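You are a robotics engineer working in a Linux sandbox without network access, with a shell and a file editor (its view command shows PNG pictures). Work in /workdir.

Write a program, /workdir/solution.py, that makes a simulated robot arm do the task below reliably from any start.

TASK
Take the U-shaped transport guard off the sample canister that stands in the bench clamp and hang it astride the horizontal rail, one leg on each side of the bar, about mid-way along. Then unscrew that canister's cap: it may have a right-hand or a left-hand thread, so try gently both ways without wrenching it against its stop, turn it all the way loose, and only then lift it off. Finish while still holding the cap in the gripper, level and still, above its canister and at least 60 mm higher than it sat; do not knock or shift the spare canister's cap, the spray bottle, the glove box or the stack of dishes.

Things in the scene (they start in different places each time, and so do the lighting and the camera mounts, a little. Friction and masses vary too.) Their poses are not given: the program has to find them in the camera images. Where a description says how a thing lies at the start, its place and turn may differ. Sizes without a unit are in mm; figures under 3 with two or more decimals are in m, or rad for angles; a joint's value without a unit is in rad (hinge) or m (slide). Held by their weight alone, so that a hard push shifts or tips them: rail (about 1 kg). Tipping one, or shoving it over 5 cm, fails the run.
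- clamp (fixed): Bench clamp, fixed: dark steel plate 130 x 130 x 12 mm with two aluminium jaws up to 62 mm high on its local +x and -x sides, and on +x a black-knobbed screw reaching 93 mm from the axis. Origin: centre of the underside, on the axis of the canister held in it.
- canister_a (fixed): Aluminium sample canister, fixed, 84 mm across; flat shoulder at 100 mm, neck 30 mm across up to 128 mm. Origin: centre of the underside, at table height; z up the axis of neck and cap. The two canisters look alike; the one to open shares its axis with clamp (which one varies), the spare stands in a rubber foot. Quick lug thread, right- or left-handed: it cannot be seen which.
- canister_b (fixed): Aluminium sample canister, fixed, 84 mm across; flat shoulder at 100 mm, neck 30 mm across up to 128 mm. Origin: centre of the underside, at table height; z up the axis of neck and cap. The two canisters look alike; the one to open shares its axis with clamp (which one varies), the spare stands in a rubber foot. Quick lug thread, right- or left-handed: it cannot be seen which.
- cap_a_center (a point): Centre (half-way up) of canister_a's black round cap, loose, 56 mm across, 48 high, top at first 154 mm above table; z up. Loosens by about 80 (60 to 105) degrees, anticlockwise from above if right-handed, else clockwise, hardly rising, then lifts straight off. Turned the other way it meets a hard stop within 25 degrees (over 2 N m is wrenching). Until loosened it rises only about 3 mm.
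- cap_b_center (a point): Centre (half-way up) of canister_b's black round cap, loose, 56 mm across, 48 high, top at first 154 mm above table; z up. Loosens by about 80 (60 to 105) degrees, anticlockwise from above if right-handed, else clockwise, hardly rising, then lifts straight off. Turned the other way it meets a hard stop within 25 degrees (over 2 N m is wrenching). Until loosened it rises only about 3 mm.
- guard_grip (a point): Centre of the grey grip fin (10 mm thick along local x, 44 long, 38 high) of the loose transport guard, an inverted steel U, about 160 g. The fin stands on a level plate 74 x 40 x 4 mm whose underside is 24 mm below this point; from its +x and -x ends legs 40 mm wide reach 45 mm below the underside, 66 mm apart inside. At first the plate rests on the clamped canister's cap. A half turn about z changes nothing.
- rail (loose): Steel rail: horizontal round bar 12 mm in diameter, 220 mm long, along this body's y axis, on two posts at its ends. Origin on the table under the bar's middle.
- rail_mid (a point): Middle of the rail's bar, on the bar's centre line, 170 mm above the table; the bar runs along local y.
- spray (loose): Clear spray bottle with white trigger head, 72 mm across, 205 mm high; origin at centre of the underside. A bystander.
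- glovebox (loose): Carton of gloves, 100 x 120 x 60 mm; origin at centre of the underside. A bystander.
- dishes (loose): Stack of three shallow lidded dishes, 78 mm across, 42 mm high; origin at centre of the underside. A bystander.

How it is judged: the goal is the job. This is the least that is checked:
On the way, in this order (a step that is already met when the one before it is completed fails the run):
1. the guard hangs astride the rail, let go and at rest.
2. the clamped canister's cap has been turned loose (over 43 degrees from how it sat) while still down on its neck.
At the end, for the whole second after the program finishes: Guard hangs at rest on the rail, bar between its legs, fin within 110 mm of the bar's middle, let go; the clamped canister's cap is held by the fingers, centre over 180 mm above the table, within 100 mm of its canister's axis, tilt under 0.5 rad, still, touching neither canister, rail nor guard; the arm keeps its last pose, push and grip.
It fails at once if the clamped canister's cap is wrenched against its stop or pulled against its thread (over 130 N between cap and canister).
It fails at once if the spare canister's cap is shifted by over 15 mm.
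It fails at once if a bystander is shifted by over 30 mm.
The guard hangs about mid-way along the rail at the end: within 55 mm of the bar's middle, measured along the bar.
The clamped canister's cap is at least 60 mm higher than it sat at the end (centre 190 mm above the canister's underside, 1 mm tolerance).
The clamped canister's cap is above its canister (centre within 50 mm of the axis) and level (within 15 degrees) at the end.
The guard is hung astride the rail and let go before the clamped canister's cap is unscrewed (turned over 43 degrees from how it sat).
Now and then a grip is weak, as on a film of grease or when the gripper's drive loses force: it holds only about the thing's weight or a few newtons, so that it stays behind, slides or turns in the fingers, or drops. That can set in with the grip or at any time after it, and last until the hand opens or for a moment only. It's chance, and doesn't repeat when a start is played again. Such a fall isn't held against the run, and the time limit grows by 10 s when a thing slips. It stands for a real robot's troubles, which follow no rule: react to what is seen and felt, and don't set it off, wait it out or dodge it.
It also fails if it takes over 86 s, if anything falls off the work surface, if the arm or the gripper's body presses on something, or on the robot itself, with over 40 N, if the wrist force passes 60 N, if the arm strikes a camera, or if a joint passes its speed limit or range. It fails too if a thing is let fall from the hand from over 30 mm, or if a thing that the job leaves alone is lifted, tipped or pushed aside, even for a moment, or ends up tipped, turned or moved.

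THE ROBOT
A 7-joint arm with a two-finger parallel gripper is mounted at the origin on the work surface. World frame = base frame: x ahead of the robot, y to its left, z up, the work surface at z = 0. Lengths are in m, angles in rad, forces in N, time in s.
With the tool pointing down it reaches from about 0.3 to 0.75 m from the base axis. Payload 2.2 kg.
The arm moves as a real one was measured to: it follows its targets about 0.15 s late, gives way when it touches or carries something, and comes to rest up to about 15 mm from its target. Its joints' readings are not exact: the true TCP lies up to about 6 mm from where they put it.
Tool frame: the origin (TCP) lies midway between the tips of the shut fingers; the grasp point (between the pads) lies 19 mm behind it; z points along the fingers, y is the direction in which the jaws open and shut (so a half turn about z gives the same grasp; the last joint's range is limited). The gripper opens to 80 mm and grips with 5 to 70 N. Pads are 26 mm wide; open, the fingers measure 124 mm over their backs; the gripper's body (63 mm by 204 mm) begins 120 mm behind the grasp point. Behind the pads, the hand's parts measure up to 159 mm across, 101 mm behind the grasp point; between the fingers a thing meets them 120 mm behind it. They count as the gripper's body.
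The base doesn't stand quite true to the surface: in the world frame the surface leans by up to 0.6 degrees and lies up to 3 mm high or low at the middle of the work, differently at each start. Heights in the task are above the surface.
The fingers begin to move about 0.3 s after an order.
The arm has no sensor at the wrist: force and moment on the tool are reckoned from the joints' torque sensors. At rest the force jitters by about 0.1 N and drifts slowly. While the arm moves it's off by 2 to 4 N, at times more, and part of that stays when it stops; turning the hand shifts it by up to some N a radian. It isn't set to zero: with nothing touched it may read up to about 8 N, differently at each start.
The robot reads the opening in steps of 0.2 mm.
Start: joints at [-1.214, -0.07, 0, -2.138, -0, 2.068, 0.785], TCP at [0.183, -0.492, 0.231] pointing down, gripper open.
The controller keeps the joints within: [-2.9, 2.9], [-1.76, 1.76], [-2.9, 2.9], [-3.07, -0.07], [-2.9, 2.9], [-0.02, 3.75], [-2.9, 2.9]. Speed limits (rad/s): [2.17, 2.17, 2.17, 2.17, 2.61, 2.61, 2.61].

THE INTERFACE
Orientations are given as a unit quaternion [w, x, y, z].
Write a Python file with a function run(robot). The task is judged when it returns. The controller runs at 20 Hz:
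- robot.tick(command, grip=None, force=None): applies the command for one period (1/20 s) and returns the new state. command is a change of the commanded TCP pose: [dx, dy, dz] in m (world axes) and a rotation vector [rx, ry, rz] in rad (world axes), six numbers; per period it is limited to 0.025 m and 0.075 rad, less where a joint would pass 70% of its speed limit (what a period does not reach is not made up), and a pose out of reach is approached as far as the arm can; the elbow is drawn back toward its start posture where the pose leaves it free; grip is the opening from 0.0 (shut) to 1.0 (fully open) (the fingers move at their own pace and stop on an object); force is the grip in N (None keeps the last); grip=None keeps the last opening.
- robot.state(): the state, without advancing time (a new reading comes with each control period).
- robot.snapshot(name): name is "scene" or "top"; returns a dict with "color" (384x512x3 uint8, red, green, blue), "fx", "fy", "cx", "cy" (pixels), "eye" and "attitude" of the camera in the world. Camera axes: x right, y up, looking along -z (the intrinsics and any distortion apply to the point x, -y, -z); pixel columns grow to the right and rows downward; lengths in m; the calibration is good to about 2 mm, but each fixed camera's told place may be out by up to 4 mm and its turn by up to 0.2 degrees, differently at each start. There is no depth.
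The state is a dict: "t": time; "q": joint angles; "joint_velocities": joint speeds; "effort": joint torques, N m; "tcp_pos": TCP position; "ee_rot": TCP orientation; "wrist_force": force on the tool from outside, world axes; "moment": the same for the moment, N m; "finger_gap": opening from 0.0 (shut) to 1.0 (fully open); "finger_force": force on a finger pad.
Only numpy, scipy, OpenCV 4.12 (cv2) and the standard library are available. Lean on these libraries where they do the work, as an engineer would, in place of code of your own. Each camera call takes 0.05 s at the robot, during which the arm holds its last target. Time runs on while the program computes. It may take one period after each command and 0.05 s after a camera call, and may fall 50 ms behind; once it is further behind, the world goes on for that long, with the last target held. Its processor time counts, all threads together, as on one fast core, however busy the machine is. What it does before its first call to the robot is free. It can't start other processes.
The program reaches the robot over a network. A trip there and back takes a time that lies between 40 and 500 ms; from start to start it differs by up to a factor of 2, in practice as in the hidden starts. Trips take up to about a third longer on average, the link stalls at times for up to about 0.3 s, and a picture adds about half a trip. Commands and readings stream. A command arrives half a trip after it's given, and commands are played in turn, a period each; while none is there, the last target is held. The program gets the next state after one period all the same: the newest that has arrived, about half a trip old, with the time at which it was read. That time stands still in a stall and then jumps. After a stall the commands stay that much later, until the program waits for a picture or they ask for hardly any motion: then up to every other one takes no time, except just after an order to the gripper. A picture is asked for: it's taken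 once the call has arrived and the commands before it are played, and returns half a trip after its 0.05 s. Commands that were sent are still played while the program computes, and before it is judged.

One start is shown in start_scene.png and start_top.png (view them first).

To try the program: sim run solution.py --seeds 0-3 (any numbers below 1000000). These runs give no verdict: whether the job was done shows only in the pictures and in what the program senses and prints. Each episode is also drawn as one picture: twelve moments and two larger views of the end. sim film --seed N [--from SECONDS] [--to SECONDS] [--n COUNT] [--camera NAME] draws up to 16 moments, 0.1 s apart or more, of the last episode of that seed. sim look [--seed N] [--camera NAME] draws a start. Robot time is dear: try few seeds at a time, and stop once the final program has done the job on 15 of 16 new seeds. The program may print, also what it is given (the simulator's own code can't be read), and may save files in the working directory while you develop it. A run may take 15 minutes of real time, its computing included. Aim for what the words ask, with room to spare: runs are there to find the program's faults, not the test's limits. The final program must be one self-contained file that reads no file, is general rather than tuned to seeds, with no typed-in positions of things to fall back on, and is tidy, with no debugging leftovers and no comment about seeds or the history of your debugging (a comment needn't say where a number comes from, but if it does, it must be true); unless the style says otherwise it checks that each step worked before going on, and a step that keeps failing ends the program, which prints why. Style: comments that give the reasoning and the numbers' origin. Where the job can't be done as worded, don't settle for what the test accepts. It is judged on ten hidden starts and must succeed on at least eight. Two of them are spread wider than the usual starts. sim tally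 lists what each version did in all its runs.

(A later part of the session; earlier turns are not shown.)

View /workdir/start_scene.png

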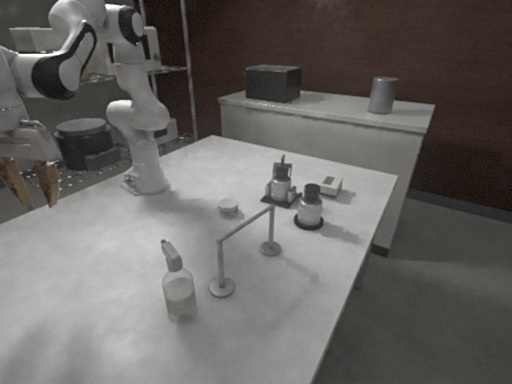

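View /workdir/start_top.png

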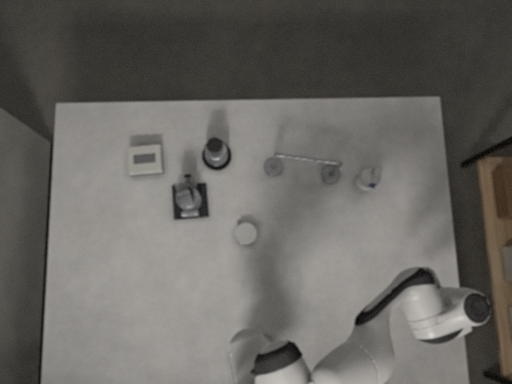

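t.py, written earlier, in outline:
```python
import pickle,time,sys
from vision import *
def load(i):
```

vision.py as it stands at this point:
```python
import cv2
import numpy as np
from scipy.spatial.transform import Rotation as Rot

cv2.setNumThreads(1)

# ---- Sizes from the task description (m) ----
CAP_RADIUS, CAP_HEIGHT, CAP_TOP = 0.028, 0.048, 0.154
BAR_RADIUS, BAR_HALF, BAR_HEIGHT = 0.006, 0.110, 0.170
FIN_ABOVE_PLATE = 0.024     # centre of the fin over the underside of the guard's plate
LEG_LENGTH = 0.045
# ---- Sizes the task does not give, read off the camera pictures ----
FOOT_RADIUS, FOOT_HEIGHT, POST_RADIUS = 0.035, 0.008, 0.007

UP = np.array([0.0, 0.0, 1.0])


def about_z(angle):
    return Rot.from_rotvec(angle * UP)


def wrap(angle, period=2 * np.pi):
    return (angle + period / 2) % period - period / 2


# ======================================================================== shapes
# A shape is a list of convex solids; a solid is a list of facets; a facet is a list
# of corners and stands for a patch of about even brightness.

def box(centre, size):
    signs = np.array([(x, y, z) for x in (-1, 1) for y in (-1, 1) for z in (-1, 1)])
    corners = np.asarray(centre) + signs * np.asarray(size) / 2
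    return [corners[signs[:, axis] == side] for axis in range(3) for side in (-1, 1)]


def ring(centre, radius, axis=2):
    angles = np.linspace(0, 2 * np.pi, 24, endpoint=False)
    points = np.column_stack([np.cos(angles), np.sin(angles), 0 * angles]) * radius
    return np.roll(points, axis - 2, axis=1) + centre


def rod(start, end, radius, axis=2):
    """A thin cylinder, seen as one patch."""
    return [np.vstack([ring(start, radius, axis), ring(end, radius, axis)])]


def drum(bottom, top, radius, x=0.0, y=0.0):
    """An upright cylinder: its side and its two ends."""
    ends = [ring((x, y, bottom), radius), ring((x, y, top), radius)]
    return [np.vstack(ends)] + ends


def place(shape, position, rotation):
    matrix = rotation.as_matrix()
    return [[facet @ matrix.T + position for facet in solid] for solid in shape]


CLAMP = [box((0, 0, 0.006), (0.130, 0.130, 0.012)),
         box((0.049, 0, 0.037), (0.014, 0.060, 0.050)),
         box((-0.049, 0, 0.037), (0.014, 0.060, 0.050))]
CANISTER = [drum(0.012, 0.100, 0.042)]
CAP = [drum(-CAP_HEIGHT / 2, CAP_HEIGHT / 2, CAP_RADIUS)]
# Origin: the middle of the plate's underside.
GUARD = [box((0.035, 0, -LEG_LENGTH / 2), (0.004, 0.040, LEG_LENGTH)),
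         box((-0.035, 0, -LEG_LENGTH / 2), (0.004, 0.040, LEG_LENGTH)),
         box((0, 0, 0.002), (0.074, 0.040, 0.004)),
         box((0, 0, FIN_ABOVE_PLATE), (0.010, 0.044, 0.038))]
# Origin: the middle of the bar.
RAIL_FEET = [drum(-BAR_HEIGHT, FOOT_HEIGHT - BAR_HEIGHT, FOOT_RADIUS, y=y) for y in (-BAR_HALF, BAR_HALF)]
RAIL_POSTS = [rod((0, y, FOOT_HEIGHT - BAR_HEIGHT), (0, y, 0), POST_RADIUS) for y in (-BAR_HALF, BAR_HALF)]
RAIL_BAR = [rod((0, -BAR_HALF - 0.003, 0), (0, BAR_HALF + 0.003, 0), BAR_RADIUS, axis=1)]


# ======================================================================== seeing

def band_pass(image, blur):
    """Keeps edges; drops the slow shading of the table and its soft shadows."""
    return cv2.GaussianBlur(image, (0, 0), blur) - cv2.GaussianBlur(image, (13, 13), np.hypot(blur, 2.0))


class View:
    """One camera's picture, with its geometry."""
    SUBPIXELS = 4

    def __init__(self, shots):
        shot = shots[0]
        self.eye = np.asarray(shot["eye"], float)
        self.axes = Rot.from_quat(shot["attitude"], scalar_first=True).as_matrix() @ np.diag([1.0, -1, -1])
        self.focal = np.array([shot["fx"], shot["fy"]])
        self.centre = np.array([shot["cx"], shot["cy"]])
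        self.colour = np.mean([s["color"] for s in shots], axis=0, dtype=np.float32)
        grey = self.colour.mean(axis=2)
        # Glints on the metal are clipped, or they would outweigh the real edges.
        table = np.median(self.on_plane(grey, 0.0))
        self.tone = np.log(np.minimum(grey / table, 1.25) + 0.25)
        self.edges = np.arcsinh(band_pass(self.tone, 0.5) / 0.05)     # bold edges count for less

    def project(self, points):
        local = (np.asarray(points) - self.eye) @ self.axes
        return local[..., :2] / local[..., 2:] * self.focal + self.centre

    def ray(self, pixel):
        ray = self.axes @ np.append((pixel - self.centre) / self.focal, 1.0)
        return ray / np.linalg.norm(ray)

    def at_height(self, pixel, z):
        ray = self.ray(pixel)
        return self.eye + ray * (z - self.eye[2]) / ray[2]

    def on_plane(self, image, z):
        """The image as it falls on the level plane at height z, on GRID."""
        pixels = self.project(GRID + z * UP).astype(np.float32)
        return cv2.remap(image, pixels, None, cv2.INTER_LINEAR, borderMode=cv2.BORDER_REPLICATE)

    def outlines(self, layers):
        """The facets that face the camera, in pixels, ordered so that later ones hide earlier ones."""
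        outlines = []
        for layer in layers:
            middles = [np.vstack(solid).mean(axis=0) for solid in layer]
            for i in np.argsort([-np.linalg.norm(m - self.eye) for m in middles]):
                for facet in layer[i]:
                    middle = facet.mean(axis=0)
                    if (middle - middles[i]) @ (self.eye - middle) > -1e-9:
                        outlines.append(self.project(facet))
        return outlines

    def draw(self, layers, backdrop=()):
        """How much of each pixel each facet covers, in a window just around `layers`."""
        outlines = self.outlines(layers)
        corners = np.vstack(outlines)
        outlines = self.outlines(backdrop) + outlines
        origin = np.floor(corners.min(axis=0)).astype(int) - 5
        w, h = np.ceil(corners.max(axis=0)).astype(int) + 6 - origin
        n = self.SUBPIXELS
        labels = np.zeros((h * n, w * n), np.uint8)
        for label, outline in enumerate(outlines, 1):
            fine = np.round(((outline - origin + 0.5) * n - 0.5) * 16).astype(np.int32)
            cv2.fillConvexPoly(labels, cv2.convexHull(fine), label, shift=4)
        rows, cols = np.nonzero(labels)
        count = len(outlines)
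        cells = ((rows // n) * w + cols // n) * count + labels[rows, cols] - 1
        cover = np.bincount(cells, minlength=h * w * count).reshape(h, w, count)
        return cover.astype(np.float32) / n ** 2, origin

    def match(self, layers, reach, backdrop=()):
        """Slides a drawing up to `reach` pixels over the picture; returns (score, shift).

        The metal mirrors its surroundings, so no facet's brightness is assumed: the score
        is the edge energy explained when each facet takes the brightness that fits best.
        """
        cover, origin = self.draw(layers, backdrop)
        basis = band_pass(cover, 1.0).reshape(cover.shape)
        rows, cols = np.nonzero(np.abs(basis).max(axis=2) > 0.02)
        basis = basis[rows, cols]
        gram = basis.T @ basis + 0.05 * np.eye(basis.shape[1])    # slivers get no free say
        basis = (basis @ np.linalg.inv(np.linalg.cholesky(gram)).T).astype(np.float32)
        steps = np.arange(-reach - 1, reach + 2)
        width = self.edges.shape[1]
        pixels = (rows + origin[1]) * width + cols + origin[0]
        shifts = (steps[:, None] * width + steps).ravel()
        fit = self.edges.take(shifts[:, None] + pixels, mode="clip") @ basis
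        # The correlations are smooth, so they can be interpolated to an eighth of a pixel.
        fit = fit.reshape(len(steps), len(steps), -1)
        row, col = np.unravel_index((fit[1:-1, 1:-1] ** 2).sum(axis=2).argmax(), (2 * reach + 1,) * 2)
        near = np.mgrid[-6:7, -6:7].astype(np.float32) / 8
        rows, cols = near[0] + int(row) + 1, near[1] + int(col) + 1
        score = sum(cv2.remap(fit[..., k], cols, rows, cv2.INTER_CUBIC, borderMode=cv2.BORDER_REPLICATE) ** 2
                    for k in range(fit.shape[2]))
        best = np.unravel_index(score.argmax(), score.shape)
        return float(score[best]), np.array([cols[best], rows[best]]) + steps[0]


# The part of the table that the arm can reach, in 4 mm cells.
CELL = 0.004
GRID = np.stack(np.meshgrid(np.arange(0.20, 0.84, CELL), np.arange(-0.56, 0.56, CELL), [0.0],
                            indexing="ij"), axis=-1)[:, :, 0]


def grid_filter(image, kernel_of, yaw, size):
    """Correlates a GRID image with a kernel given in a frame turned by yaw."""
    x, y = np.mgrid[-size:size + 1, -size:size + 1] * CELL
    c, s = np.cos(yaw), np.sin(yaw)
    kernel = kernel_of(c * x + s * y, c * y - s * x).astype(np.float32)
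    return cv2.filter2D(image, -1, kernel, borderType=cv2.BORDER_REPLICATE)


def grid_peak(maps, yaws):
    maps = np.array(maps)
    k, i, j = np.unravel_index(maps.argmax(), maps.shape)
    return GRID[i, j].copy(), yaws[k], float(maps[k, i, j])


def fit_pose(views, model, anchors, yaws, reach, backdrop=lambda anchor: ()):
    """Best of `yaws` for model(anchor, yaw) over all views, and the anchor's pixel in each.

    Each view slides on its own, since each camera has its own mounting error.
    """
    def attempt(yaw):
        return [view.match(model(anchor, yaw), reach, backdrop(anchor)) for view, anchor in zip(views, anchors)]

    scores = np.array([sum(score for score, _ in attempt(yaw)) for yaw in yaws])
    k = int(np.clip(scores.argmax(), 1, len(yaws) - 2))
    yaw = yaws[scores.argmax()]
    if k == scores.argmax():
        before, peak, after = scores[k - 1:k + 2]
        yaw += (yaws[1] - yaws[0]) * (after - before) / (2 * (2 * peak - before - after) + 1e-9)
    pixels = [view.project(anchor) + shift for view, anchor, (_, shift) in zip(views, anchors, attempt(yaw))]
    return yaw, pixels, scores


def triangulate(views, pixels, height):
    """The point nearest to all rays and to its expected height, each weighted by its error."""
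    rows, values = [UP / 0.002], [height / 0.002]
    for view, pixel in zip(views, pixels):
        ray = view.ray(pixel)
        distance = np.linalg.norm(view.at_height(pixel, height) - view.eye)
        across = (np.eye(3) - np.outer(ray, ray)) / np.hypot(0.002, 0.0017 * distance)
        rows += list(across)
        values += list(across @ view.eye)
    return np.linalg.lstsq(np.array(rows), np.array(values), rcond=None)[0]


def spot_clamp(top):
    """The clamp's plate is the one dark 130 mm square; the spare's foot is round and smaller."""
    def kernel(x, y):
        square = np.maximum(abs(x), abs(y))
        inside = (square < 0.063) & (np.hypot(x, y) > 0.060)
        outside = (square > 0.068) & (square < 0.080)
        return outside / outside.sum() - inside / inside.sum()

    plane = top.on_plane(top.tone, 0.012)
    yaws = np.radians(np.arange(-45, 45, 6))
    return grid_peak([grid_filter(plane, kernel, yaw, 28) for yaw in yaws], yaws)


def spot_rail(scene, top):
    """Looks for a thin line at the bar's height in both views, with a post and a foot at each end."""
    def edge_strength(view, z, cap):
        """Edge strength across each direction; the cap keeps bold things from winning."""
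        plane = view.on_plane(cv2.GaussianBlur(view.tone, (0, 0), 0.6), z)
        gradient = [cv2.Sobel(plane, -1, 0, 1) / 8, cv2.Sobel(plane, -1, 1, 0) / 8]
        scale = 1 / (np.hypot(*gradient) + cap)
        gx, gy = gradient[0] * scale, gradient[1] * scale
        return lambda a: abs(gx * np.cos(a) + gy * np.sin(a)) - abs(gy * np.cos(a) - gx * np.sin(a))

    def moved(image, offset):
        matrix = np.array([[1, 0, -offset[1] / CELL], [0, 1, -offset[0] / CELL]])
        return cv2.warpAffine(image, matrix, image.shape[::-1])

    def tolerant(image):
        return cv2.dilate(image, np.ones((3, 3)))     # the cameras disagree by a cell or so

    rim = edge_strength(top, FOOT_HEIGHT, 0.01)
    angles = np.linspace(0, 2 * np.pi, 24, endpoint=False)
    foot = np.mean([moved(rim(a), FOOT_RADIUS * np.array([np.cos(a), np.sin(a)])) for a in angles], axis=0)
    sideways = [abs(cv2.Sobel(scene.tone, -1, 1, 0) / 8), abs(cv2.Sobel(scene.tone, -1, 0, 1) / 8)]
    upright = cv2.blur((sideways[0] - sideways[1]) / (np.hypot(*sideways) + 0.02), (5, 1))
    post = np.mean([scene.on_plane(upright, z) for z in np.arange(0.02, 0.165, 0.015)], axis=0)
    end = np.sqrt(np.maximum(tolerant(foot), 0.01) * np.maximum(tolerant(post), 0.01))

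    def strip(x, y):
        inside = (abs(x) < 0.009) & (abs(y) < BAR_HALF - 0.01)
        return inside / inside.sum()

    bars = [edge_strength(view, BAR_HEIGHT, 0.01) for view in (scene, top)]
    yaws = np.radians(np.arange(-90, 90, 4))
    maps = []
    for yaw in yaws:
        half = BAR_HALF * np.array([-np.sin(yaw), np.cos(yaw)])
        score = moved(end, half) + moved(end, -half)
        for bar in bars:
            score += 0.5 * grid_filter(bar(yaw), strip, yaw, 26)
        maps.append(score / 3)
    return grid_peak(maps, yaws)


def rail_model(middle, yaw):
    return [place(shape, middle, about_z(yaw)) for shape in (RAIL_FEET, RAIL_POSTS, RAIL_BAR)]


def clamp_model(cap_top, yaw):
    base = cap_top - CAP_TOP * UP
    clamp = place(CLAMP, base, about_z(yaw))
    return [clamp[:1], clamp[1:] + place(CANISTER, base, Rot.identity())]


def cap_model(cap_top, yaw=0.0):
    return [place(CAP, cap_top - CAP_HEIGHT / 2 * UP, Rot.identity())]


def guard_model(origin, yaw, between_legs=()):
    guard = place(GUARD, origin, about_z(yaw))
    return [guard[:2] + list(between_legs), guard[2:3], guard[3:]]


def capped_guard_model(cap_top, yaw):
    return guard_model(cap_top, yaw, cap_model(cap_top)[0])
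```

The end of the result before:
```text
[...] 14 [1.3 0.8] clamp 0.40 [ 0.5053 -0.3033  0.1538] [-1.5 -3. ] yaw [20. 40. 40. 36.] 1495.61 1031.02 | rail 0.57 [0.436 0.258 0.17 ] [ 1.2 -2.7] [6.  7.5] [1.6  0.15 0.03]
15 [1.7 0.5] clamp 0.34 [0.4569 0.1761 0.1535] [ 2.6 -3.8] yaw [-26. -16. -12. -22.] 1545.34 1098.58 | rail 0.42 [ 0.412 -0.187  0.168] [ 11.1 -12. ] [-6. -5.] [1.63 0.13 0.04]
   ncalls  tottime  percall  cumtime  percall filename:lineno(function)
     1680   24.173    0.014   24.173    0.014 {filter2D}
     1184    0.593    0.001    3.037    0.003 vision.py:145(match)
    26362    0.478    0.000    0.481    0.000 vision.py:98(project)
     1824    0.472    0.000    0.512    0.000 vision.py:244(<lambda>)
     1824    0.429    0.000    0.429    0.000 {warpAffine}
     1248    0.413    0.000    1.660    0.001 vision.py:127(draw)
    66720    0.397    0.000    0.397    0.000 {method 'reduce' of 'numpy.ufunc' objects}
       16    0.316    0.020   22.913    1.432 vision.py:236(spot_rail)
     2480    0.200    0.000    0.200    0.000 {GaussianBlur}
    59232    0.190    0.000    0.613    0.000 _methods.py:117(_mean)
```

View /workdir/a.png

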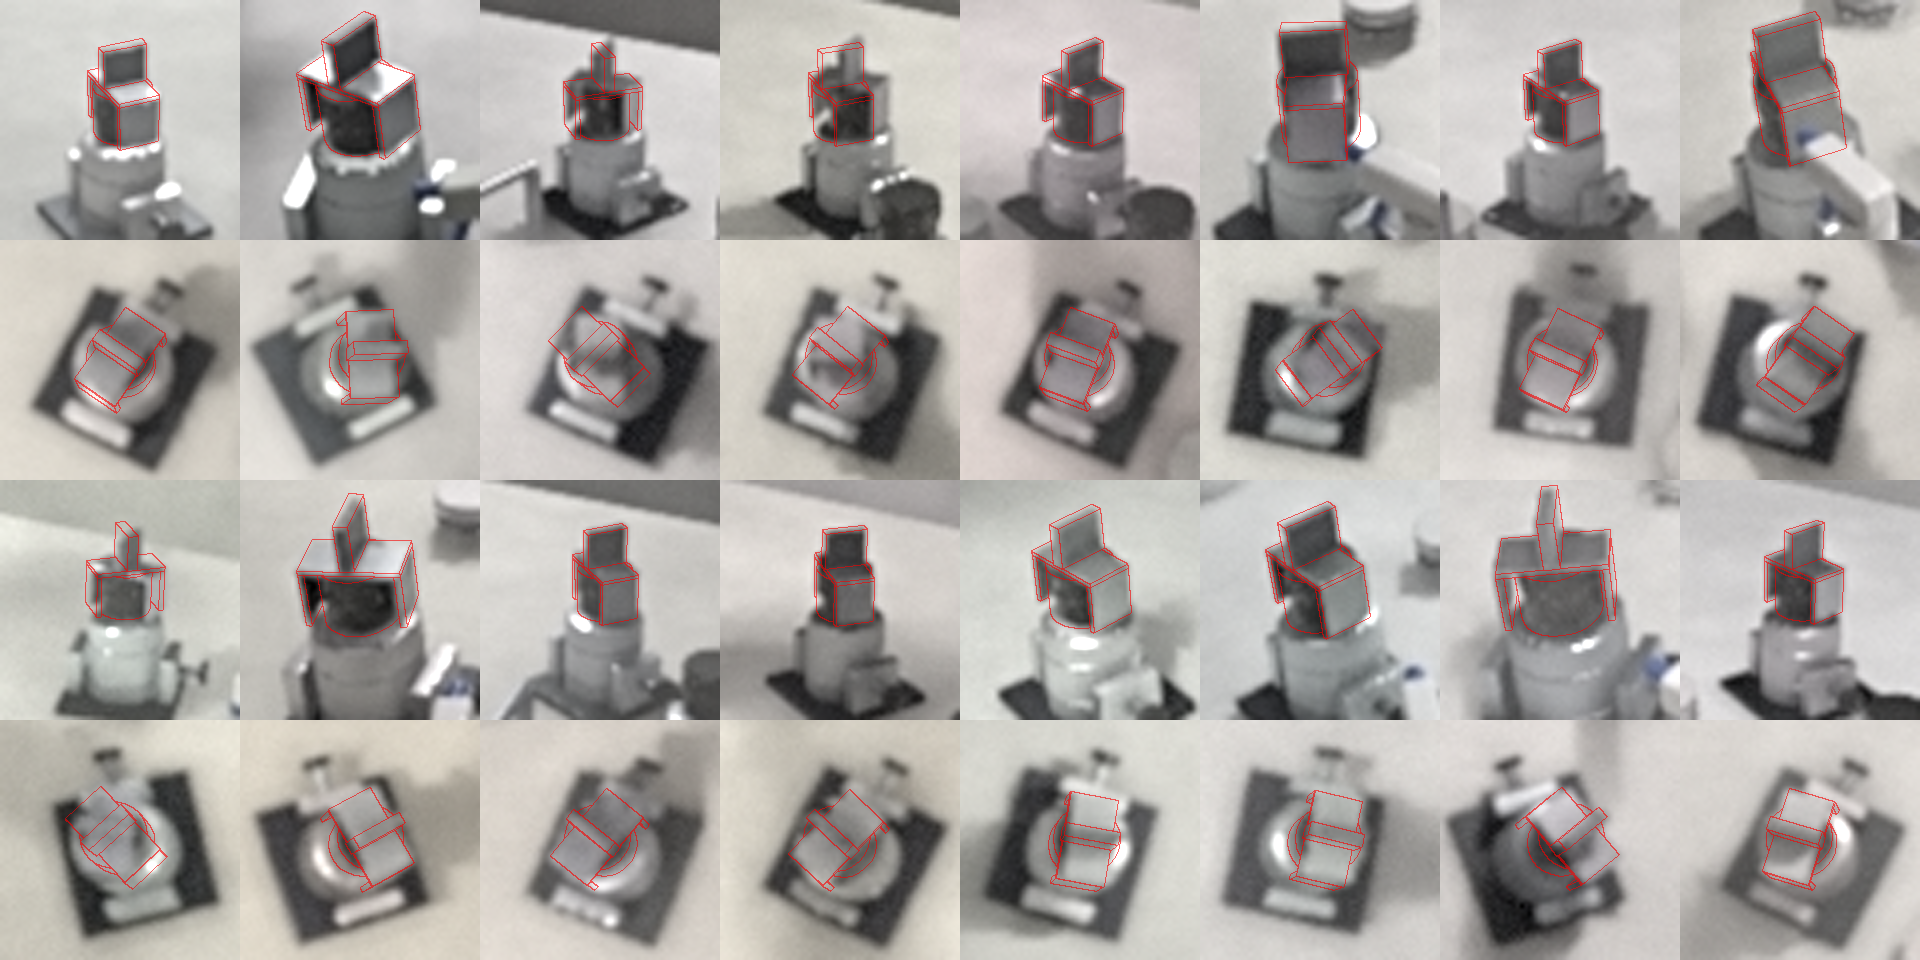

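```bash
cd /workdir; python3 - <<'E'
s=open('vision.py').read()
s=s.replace('''    def draw(self, layers, backdrop=()):
        """How much of each pixel each facet covers, in a window just around `layers`."""
        outlines = self.outlines(layers)
        corners = np.vstack(outlines)
        outlines = self.outlines(backdrop) + outlines
''','''    def draw(self, layers):
        """How much of each pixel each facet covers, in a window around the drawing."""
        outlines = self.outlines(layers)
        corners = np.vstack(outlines)
''')
s=s.replace("def match(self, layers, reach, backdrop=()):","def match(self, layers, reach):").replace("self.draw(layers, backdrop)\n","self.draw(layers)\n")
s=s.replace(", backdrop=lambda anchor: ()):","):").replace(", backdrop(anchor))",")")
s=s.replace("band_pass(cover, 1.0)","band_pass(cover, self.blur)").replace("    SUBPIXELS = 4","    SUBPIXELS = 4\n    blur = 1.0")
open('vision.py','w').write(s)
E
cat > t2.py <<'E'
from t import *
import vision, itertools
truth=[-34,0,-2,-5,-14,-54,-19,-33,-2,26,-37,-44,-11,-13,38,-13]
D=[]
for i in range(16):
    V=sc,tp=load(i); p,cy,s=spot_clamp(tp); p=p+CAP_TOP*UP
    cy,px,_=fit_pose([tp],clamp_model,[p],cy+np.radians([-6,-3,0,3,6]),3); D.append((V,tp.at_height(px[0],CAP_TOP),cy))
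ys=np.radians(np.arange(-90,90,6))
for vi in (0,1):
 for outer,(b0,b1),k in itertools.product((1.2,2.),((.3,.6),(.5,.9),(.6,1.2)),(.02,.1)):
  vision.band_pass=lambda im,b:cv2.GaussianBlur(im,(0,0),b)-cv2.GaussianBlur(im,(13,13),np.hypot(b,outer))
  E=[];M=[]
  for (V,p,cy),tr in zip(D,truth):
    v=V[vi]; v.blur=b1; v.edges=np.arcsinh(vision.band_pass(v.tone,b0)/k)
    s=np.array([v.match(clamp_model(p,cy)+capped_guard_model(p,y),4 if vi==0 else 1)[0] for y in ys])
    e=np.degrees(wrap(ys-np.radians(tr),np.pi)); E.append(int(e[s.argmax()])); M.append((s[abs(e)<8].max()-s[abs(e)>20].max())/s.max())
  print(vi,outer,b0,b1,k,E,np.round(np.sort(M)[[0,1,2,8]],3))
E
OPENBLAS_NUM_THREADS=1 python3 t2.py
```

```text
0 1.2 0.3 0.6 0.02 [4, 0, -4, 22, -4, 0, 1, -2, 2, 3, 1, 2, 4, 1, 4, 1] [-0.008  0.014  0.072  0.157]
0 1.2 0.3 0.6 0.1 [-2, 0, -4, -6, -4, 0, 1, -2, 2, -2, 1, -22, -1, 1, -8, 1] [-0.006  0.023  0.069  0.151]
0 1.2 0.5 0.9 0.02 [-2, 0, -4, 4, 2, 0, 1, 3, 2, -2, 1, 2, -1, 1, -13, 1] [0.013 0.066 0.072 0.167]
0 1.2 0.5 0.9 0.1 [-2, 0, -4, -6, 2, 0, 1, 3, 2, -2, 1, -28, -1, 1, -8, 1] [-0.003  0.035  0.065  0.165]
0 1.2 0.6 1.2 0.02 [-2, 0, 2, -6, 2, 0, 1, 3, 2, -2, 1, 2, -1, 6, -8, 1] [0.015 0.032 0.081 0.144]
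0 1.2 0.6 1.2 0.1 [-2, 0, -4, -6, 2, 0, 1, 3, 2, -2, 1, 2, -1, 6, -8, 1] [0.002 0.038 0.075 0.128]
0 2.0 0.3 0.6 0.02 [4, 0, -4, 4, 2, 0, 1, -2, 2, -2, -4, -4, -1, 1, 4, 1] [0.005 0.09  0.094 0.162]
0 2.0 0.3 0.6 0.1 [-2, 0, -4, 4, 2, 0, 1, -2, 2, -2, 1, -22, -1, 1, -8, 1] [-0.005  0.019  0.076  0.154]
0 2.0 0.5 0.9 0.02 [-2, 0, 2, 11, 2, 0, 1, -2, 2, -2, -4, -4, -1, 1, -2, 1] [0.008 0.066 0.077 0.15 ]
0 2.0 0.5 0.9 0.1 [-2, 0, 2, -19, 2, 0, 1, -2, 2, -2, 1, -28, -1, 1, -8, 1] [-0.002  0.026  0.083  0.152]
0 2.0 0.6 1.2 0.02 [-2, 0, 2, -6, 7, 0, 1, 3, 2, 3, -4, 2, -1, 6, -2, 1] [0.008 0.068 0.073 0.132]
0 2.0 0.6 1.2 0.1 [-2, 0, 2, -6, 7, 0, 1, 3, 2, -2, 1, -28, -1, 6, -2, 1] [-0.002  0.05   0.078  0.127]
1 1.2 0.3 0.6 0.02 [-7, 0, -4, 11, -4, 18, 1, 3, -4, -2, -4, 2, -1, -4, -2, 1] [-0.004  0.015  0.031  0.083]
1 1.2 0.3 0.6 0.1 [-2, 0, 2, 11, -4, 24, 1, -2, -4, -2, -4, 2, -1, -4, -8, 1] [-0.023  0.009  0.028  0.072]
1 1.2 0.5 0.9 0.02 [-2, 0, 2, 11, -4, 11, 1, 3, -4, -2, -4, 2, -1, -4, -2, 1] [0.008 0.01  0.028 0.069]
1 1.2 0.5 0.9 0.1 [-2, 0, 2, 11, -4, 11, 1, -2, -4, -2, -4, 2, -1, -4, -2, 1] [-0.     0.014  0.019  0.06 ]
1 1.2 0.6 1.2 0.02 [-2, 0, 2, 11, -4, 5, 1, 3, -4, -2, -4, 2, -1, -4, -13, 1] [-0.004  0.02   0.023  0.06 ]
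1 1.2 0.6 1.2 0.1 [-2, 0, 2, 11, -4, 5, 1, -2, -4, -2, -4, 2, 4, -4, -13, 1] [0.002 0.014 0.018 0.061]
1 2.0 0.3 0.6 0.02 [-7, 0, 2, 11, -4, 0, 1, 3, -4, -2, -4, 2, 4, 1, -2, 1] [-0.     0.017  0.019  0.069]
1 2.0 0.3 0.6 0.1 [-2, 0, 2, 11, -4, 0, 1, 3, -4, -2, -4, 2, 4, 1, -2, 1] [0.004 0.005 0.022 0.059]
1 2.0 0.5 0.9 0.02 [-2, 0, 2, -24, -10, 0, 1, 3, -4, -2, -4, 2, 4, 1, -2, 1] [-0.013  0.015  0.023  0.051]
1 2.0 0.5 0.9 0.1 [-2, 0, 2, -24, -4, 0, 1, 3, -4, -2, -4, 2, 4, 1, -2, 1] [-0.012  0.016  0.023  0.051]
1 2.0 0.6 1.2 0.02 [-2, 0, 2, -24, -10, 0, 1, -2, -4, -2, -4, 2, 4, 1, 4, 1] [-0.017  0.013  0.027  0.047]
1 2.0 0.6 1.2 0.1 [-2, 0, 2, -24, -10, 0, 1, 3, -4, -2, -4, 2, 4, 1, 4, 1] [-0.015  0.023  0.024  0.046]
```

```bash
cd /workdir; python3 - <<'E'
s=open('vision.py').read()
s=s.replace("band_pass(cover, self.blur)","band_pass(cover, 0.9)").replace("\n    blur = 1.0","").replace("(13, 13), np.hypot(blur, 2.0)","(9, 9), np.hypot(blur, 1.2)").replace("0.5) / 0.05)","0.5) / 0.02)")
a=s.index("    def strip(x, y):"); b=s.index("        maps.append(score / 3)")
s=s[:a]+'''    bars = [edge_strength(view, BAR_HEIGHT, 0.01) for view in (scene, top)]
    yaws = np.radians(np.arange(-90, 90, 4))
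    maps = []
    for yaw in yaws:
        half = BAR_HALF * np.array([-np.sin(yaw), np.cos(yaw)])
        bar = cv2.blur(bars[0](yaw) + bars[1](yaw), (5, 5)) / 2
        along = np.mean([moved(bar, share * half) for share in np.linspace(-0.8, 0.8, 9)], axis=0)
        score = moved(end, half) + moved(end, -half) + along
'''+s[b:]
s=s.replace("np.arange(-45, 45, 6)","np.arange(-45, 45, 9)")
s+='''

class Sighting:
    """Where a thing is: in the world, and in the scene camera's own slightly shifted idea of it."""

    def __init__(self, views, pixels, height, yaw):
        self.position = triangulate(views, pixels, height)
        self.seen = views[0].at_height(pixels[0], height)
        self.yaw = yaw


def find_canister(scene, top):
    """Returns the top of the clamped cap with the guard's yaw, and the clamp's yaw."""
    spot, yaw, contrast = spot_clamp(top)
    spot = spot + CAP_TOP * UP
    # The square plate leaves open on which two sides the jaws stand.
    fits = [fit_pose([top], clamp_model, [spot], yaw + turn + np.radians([-8, -4, 0, 4, 8]), 3)
            for turn in (0, np.pi / 2)]
    clamp_yaw, (pixel,), _ = max(fits, key=lambda fit: fit[2].max())
    spot = top.at_height(pixel, CAP_TOP)

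    def model(cap_top, guard_yaw):
        return clamp_model(cap_top, clamp_yaw) + capped_guard_model(cap_top, guard_yaw)

    yaw, pixels, _ = fit_pose([scene, top], model, [spot, spot], np.radians(np.arange(-96, 97, 8)), 5)
    return Sighting([scene, top], pixels, CAP_TOP, yaw), clamp_yaw


def find_rail(scene, top):
    spot, yaw, strength = spot_rail(scene, top)
    spot = spot + BAR_HEIGHT * UP
    yaw, pixels, _ = fit_pose([scene, top], rail_model, [spot, spot], yaw + np.radians(np.arange(-6, 7, 2)), 6)
    return Sighting([scene, top], pixels, BAR_HEIGHT, yaw)
'''
open('vision.py','w').write(s)
E
cat > t3.py <<'E'
from t import *
for i in range(16):
    t0=time.process_time(); V=load(i); c,cy=find_canister(*V); r=find_rail(*V)
    print(i,c.position.round(4),((c.seen-c.position)*1e3).round(1),np.degrees([cy,c.yaw]).round(),r.position.round(4),((r.seen-r.position)*1e3).round(1),np.degrees(r.yaw).round(1),round(spot_rail(*V)[2],2),round(time.process_time()-t0,2))
E
OPENBLAS_NUM_THREADS=1 python3 t3.py
cat > exp_body.py <<'E'
import pickle
LOG=[];SH=[]
class Arm:
    def __init__(s,robot):
        s.r=robot; s.s=robot.state(); s.p=s.s['tcp_pos'].copy(); s.R=s.rot(); s.tag='start'
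    def rot(s): return Rot.from_quat(s.s['ee_rot'],scalar_first=True)
    def tick(s,p=None,R=None,grip=None,force=None):
        p=s.p if p is None else p; R=s.R if R is None else R
        s.s=s.r.tick(np.r_[p-s.p,(R*s.R.inv()).as_rotvec()],grip=grip,force=force); s.p=p.copy(); s.R=R
        LOG.append(dict(s.s,cp=s.p,cR=s.R.as_rotvec(),tag=s.tag))
    def move(s,p,R,T):
        p0,R0=s.p,s.R; w=(R*R0.inv()).as_rotvec(); n=int(T*20)
        for i in range(1,n+1):
            u=.5-.5*np.cos(np.pi*i/n); s.tick(p0+(p-p0)*u,Rot.from_rotvec(w*u)*R0)
    def wait(s,T,**k):
        for i in range(int(T*20)): s.tick(**k)
    def fix(s,p,R,n=2):
        for i in range(n):
            s.wait(.5); s.move(s.p+p-s.s['tcp_pos'],R*s.rot().inv()*s.R,.2)
        s.wait(.5)
    def shot(s,name,cam='scene'): SH.append((name,s.r.snapshot(cam),s.s))
def down(y): return about_z(y)*Rot.from_rotvec([np.pi,0,0])
def run(robot):
  try:
    a=Arm(robot)
    V=[View([robot.snapshot(n) for i in range(2)]) for n in('scene','top')]
    c,cy=find_canister(*V); r=find_rail(*V); print(c.position,c.yaw,r.position,r.yaw)
    a.move(a.p+.08*UP,a.R,.8)
    R=down(c.yaw-np.pi/2); g=c.position+UP*.012
    a.tag='toguard'; a.move(g+.06*UP,R,3); a.tag='fix'; a.fix(g+.06*UP,R); a.shot('above')
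    a.tag='down'; a.move(a.p-.06*UP,a.R,1); a.fix(g,R,1); a.shot('at')
    a.tag='close'; a.wait(1.5,grip=0,force=30); a.shot('closed')
    a.tag='lift'; a.move(a.p+.08*UP,a.R,1.2); a.wait(.5); a.shot('lifted')
    R=down(r.yaw-np.pi/2); h=r.position+UP*(.006+.012)
    a.tag='torail'; a.move(h+.065*UP,R,2.5); a.fix(h+.065*UP,R,1); a.shot('overrail')
    a.tag='lower'; a.move(a.p-.05*UP,a.R,1); a.fix(h+.015*UP,R,1); a.shot('astride'); f0=a.s['wrist_force']
    a.tag='touch'
    for i in range(60):
        a.tick(a.p-.0006*UP)
        if a.s['wrist_force'][2]-f0[2]>6: break
    a.wait(.5); a.shot('touch')
    a.tag='open'; a.wait(1.2,grip=.6); a.shot('open'); a.tag='up'; a.move(a.p+.08*UP,a.R,1); a.shot('hung'); a.shot('hungtop','top')
    az=np.arctan2(c.position[1],c.position[0]); R=down(az+.785); g=c.position-UP*.036
    a.tick(grip=1); a.tag='tocap'; a.move(g+.1*UP,R,2.5); a.move(g+.05*UP,R,.6);a.fix(g+.05*UP,R,1); a.shot('overcap')
    a.tag='down'; a.move(a.p-.05*UP,a.R,1.2); a.fix(g,R,1); a.shot('atcap')
    a.tag='close'; a.wait(1.5,grip=0,force=20); m0=a.s['moment'][2]; a.shot('capclosed')
    for sg in (1,-1):
        a.tag='turn%d'%sg; ok=True
        for i in range(140):
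            a.tick(R=about_z(sg*.015)*a.R)
            if abs(a.s['moment'][2]-m0)>.9 and i>15: ok=False;break
        a.wait(.5)
        if ok: break
    a.tag='pull'; f0=a.s['wrist_force']
    for i in range(50):
        a.tick(a.p+.0015*UP)
        if a.s['wrist_force'][2]-f0[2]<-15: break
    a.wait(.5); a.shot('end')
  finally: pickle.dump((LOG,SH),open('exp.pkl','wb'))
E
cat vision.py exp_body.py > exp.py; sim run exp.py --seeds 0; ls pics
```

```text
0 [0.4964 0.0746 0.1563] [-8.8 11.3 -2.3] [-27. -34.] [ 0.4414 -0.1827  0.1715] [-6.4  4.1 -1.5] 8.0 0.45 1.21
1 [ 0.4804 -0.2561  0.1522] [ 4.4 -6.5  1.8] [26.  0.] [0.5443 0.3046 0.1684] [  5.6 -13.8   1.6] -3.5 0.64 1.0
2 [0.4784 0.2737 0.1546] [-3.8  2.4 -0.6] [-22.  -1.] [ 0.4962 -0.0657  0.1697] [-0.1 -2.1  0.3] -15.7 0.52 0.77
3 [0.4549 0.1812 0.1544] [-1.5  2.7 -0.4] [-21.   2.] [ 0.5955 -0.2496  0.17  ] [ 0.6  0.7 -0. ] -7.4 0.49 0.81
4 [0.5196 0.1631 0.1545] [-2.1  2.4 -0.5] [-24. -17.] [ 0.5006 -0.2112  0.1718] [-5.2  6.2 -1.8] -11.4 0.53 0.94
5 [ 0.5471 -0.2453  0.1517] [ 6.  -6.9  2.3] [-12. -53.] [0.5164 0.3332 0.17  ] [-0.5 -0.  -0. ] -15.8 0.55 0.86
6 [0.4291 0.1233 0.1546] [-2.1  4.4 -0.6] [ -7. -19.] [ 0.4632 -0.2423  0.1713] [-3.6  4.9 -1.3] -6.4 0.43 0.8
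7 [ 0.5131 -0.2695  0.1534] [ 2.1 -1.5  0.6] [-15. -33.] [0.4915 0.3527 0.1709] [-2.1 10.5 -0.9] 11.1 0.54 0.85
8 [0.5116 0.2967 0.1528] [ 6.1 -6.7  1.2] [17. -2.] [ 0.5808 -0.3101  0.1688] [ 4.6 -2.2  1.2] -4.2 0.45 0.8
9 [ 0.4798 -0.2399  0.1542] [-1.5 -0.4 -0.2] [16. 26.] [0.5912 0.2496 0.1718] [-7.1 10.4 -1.8] 13.9 0.56 0.83
10 [0.4925 0.2366 0.1547] [-1.7  5.9 -0.7] [-20. -38.] [ 0.5872 -0.1525  0.1707] [-0.7  3.5 -0.7] 11.9 0.53 0.84
11 [0.4564 0.2418 0.1526] [  4.9 -10.1   1.4] [-27. -42.] [ 0.4245 -0.2021  0.1688] [ 4.4 -3.9  1.2] -12.6 0.51 0.8
12 [ 0.4284 -0.1177  0.1527] [ 4.  -5.6  1.3] [-18. -10.] [0.4807 0.3186 0.1682] [  6.5 -14.2   1.8] -13.2 0.46 0.82
13 [ 0.4375 -0.2116  0.1545] [-3.2  0.7 -0.5] [-13. -12.] [0.5247 0.3456 0.1688] [  3.2 -12.7   1.2] -17.9 0.46 0.82
14 [ 0.5037 -0.3001  0.1545] [-1.2  1.7 -0.5] [20. 30.] [0.4366 0.2581 0.1697] [ 1.1 -2.   0.3] 7.5 0.57 0.84
15 [0.4565 0.1758 0.1534] [ 2.7 -3.8  0.6] [-26. -12.] [ 0.4128 -0.1877  0.1677] [ 8.4 -8.7  2.3] -5.1 0.42 0.79
seed 0: ran (45.8 s, 0.82 s of it while the program computed)
  peaks (forces smoothed over 0.04 s; joint_speed as a share of its limit): {'wrist_N': 9.81, 'joint_speed': 0.44}
  printed:
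    [0.49639792 0.07462186 0.15631413] -0.5848040027867178 [ 0.44140839 -0.18274429  0.17149713] 0.13891283927389866
seed 0 drawn, picture: /workdir/pics/film_17_0.png
1 run
film_17_0.png
look_1.png
```

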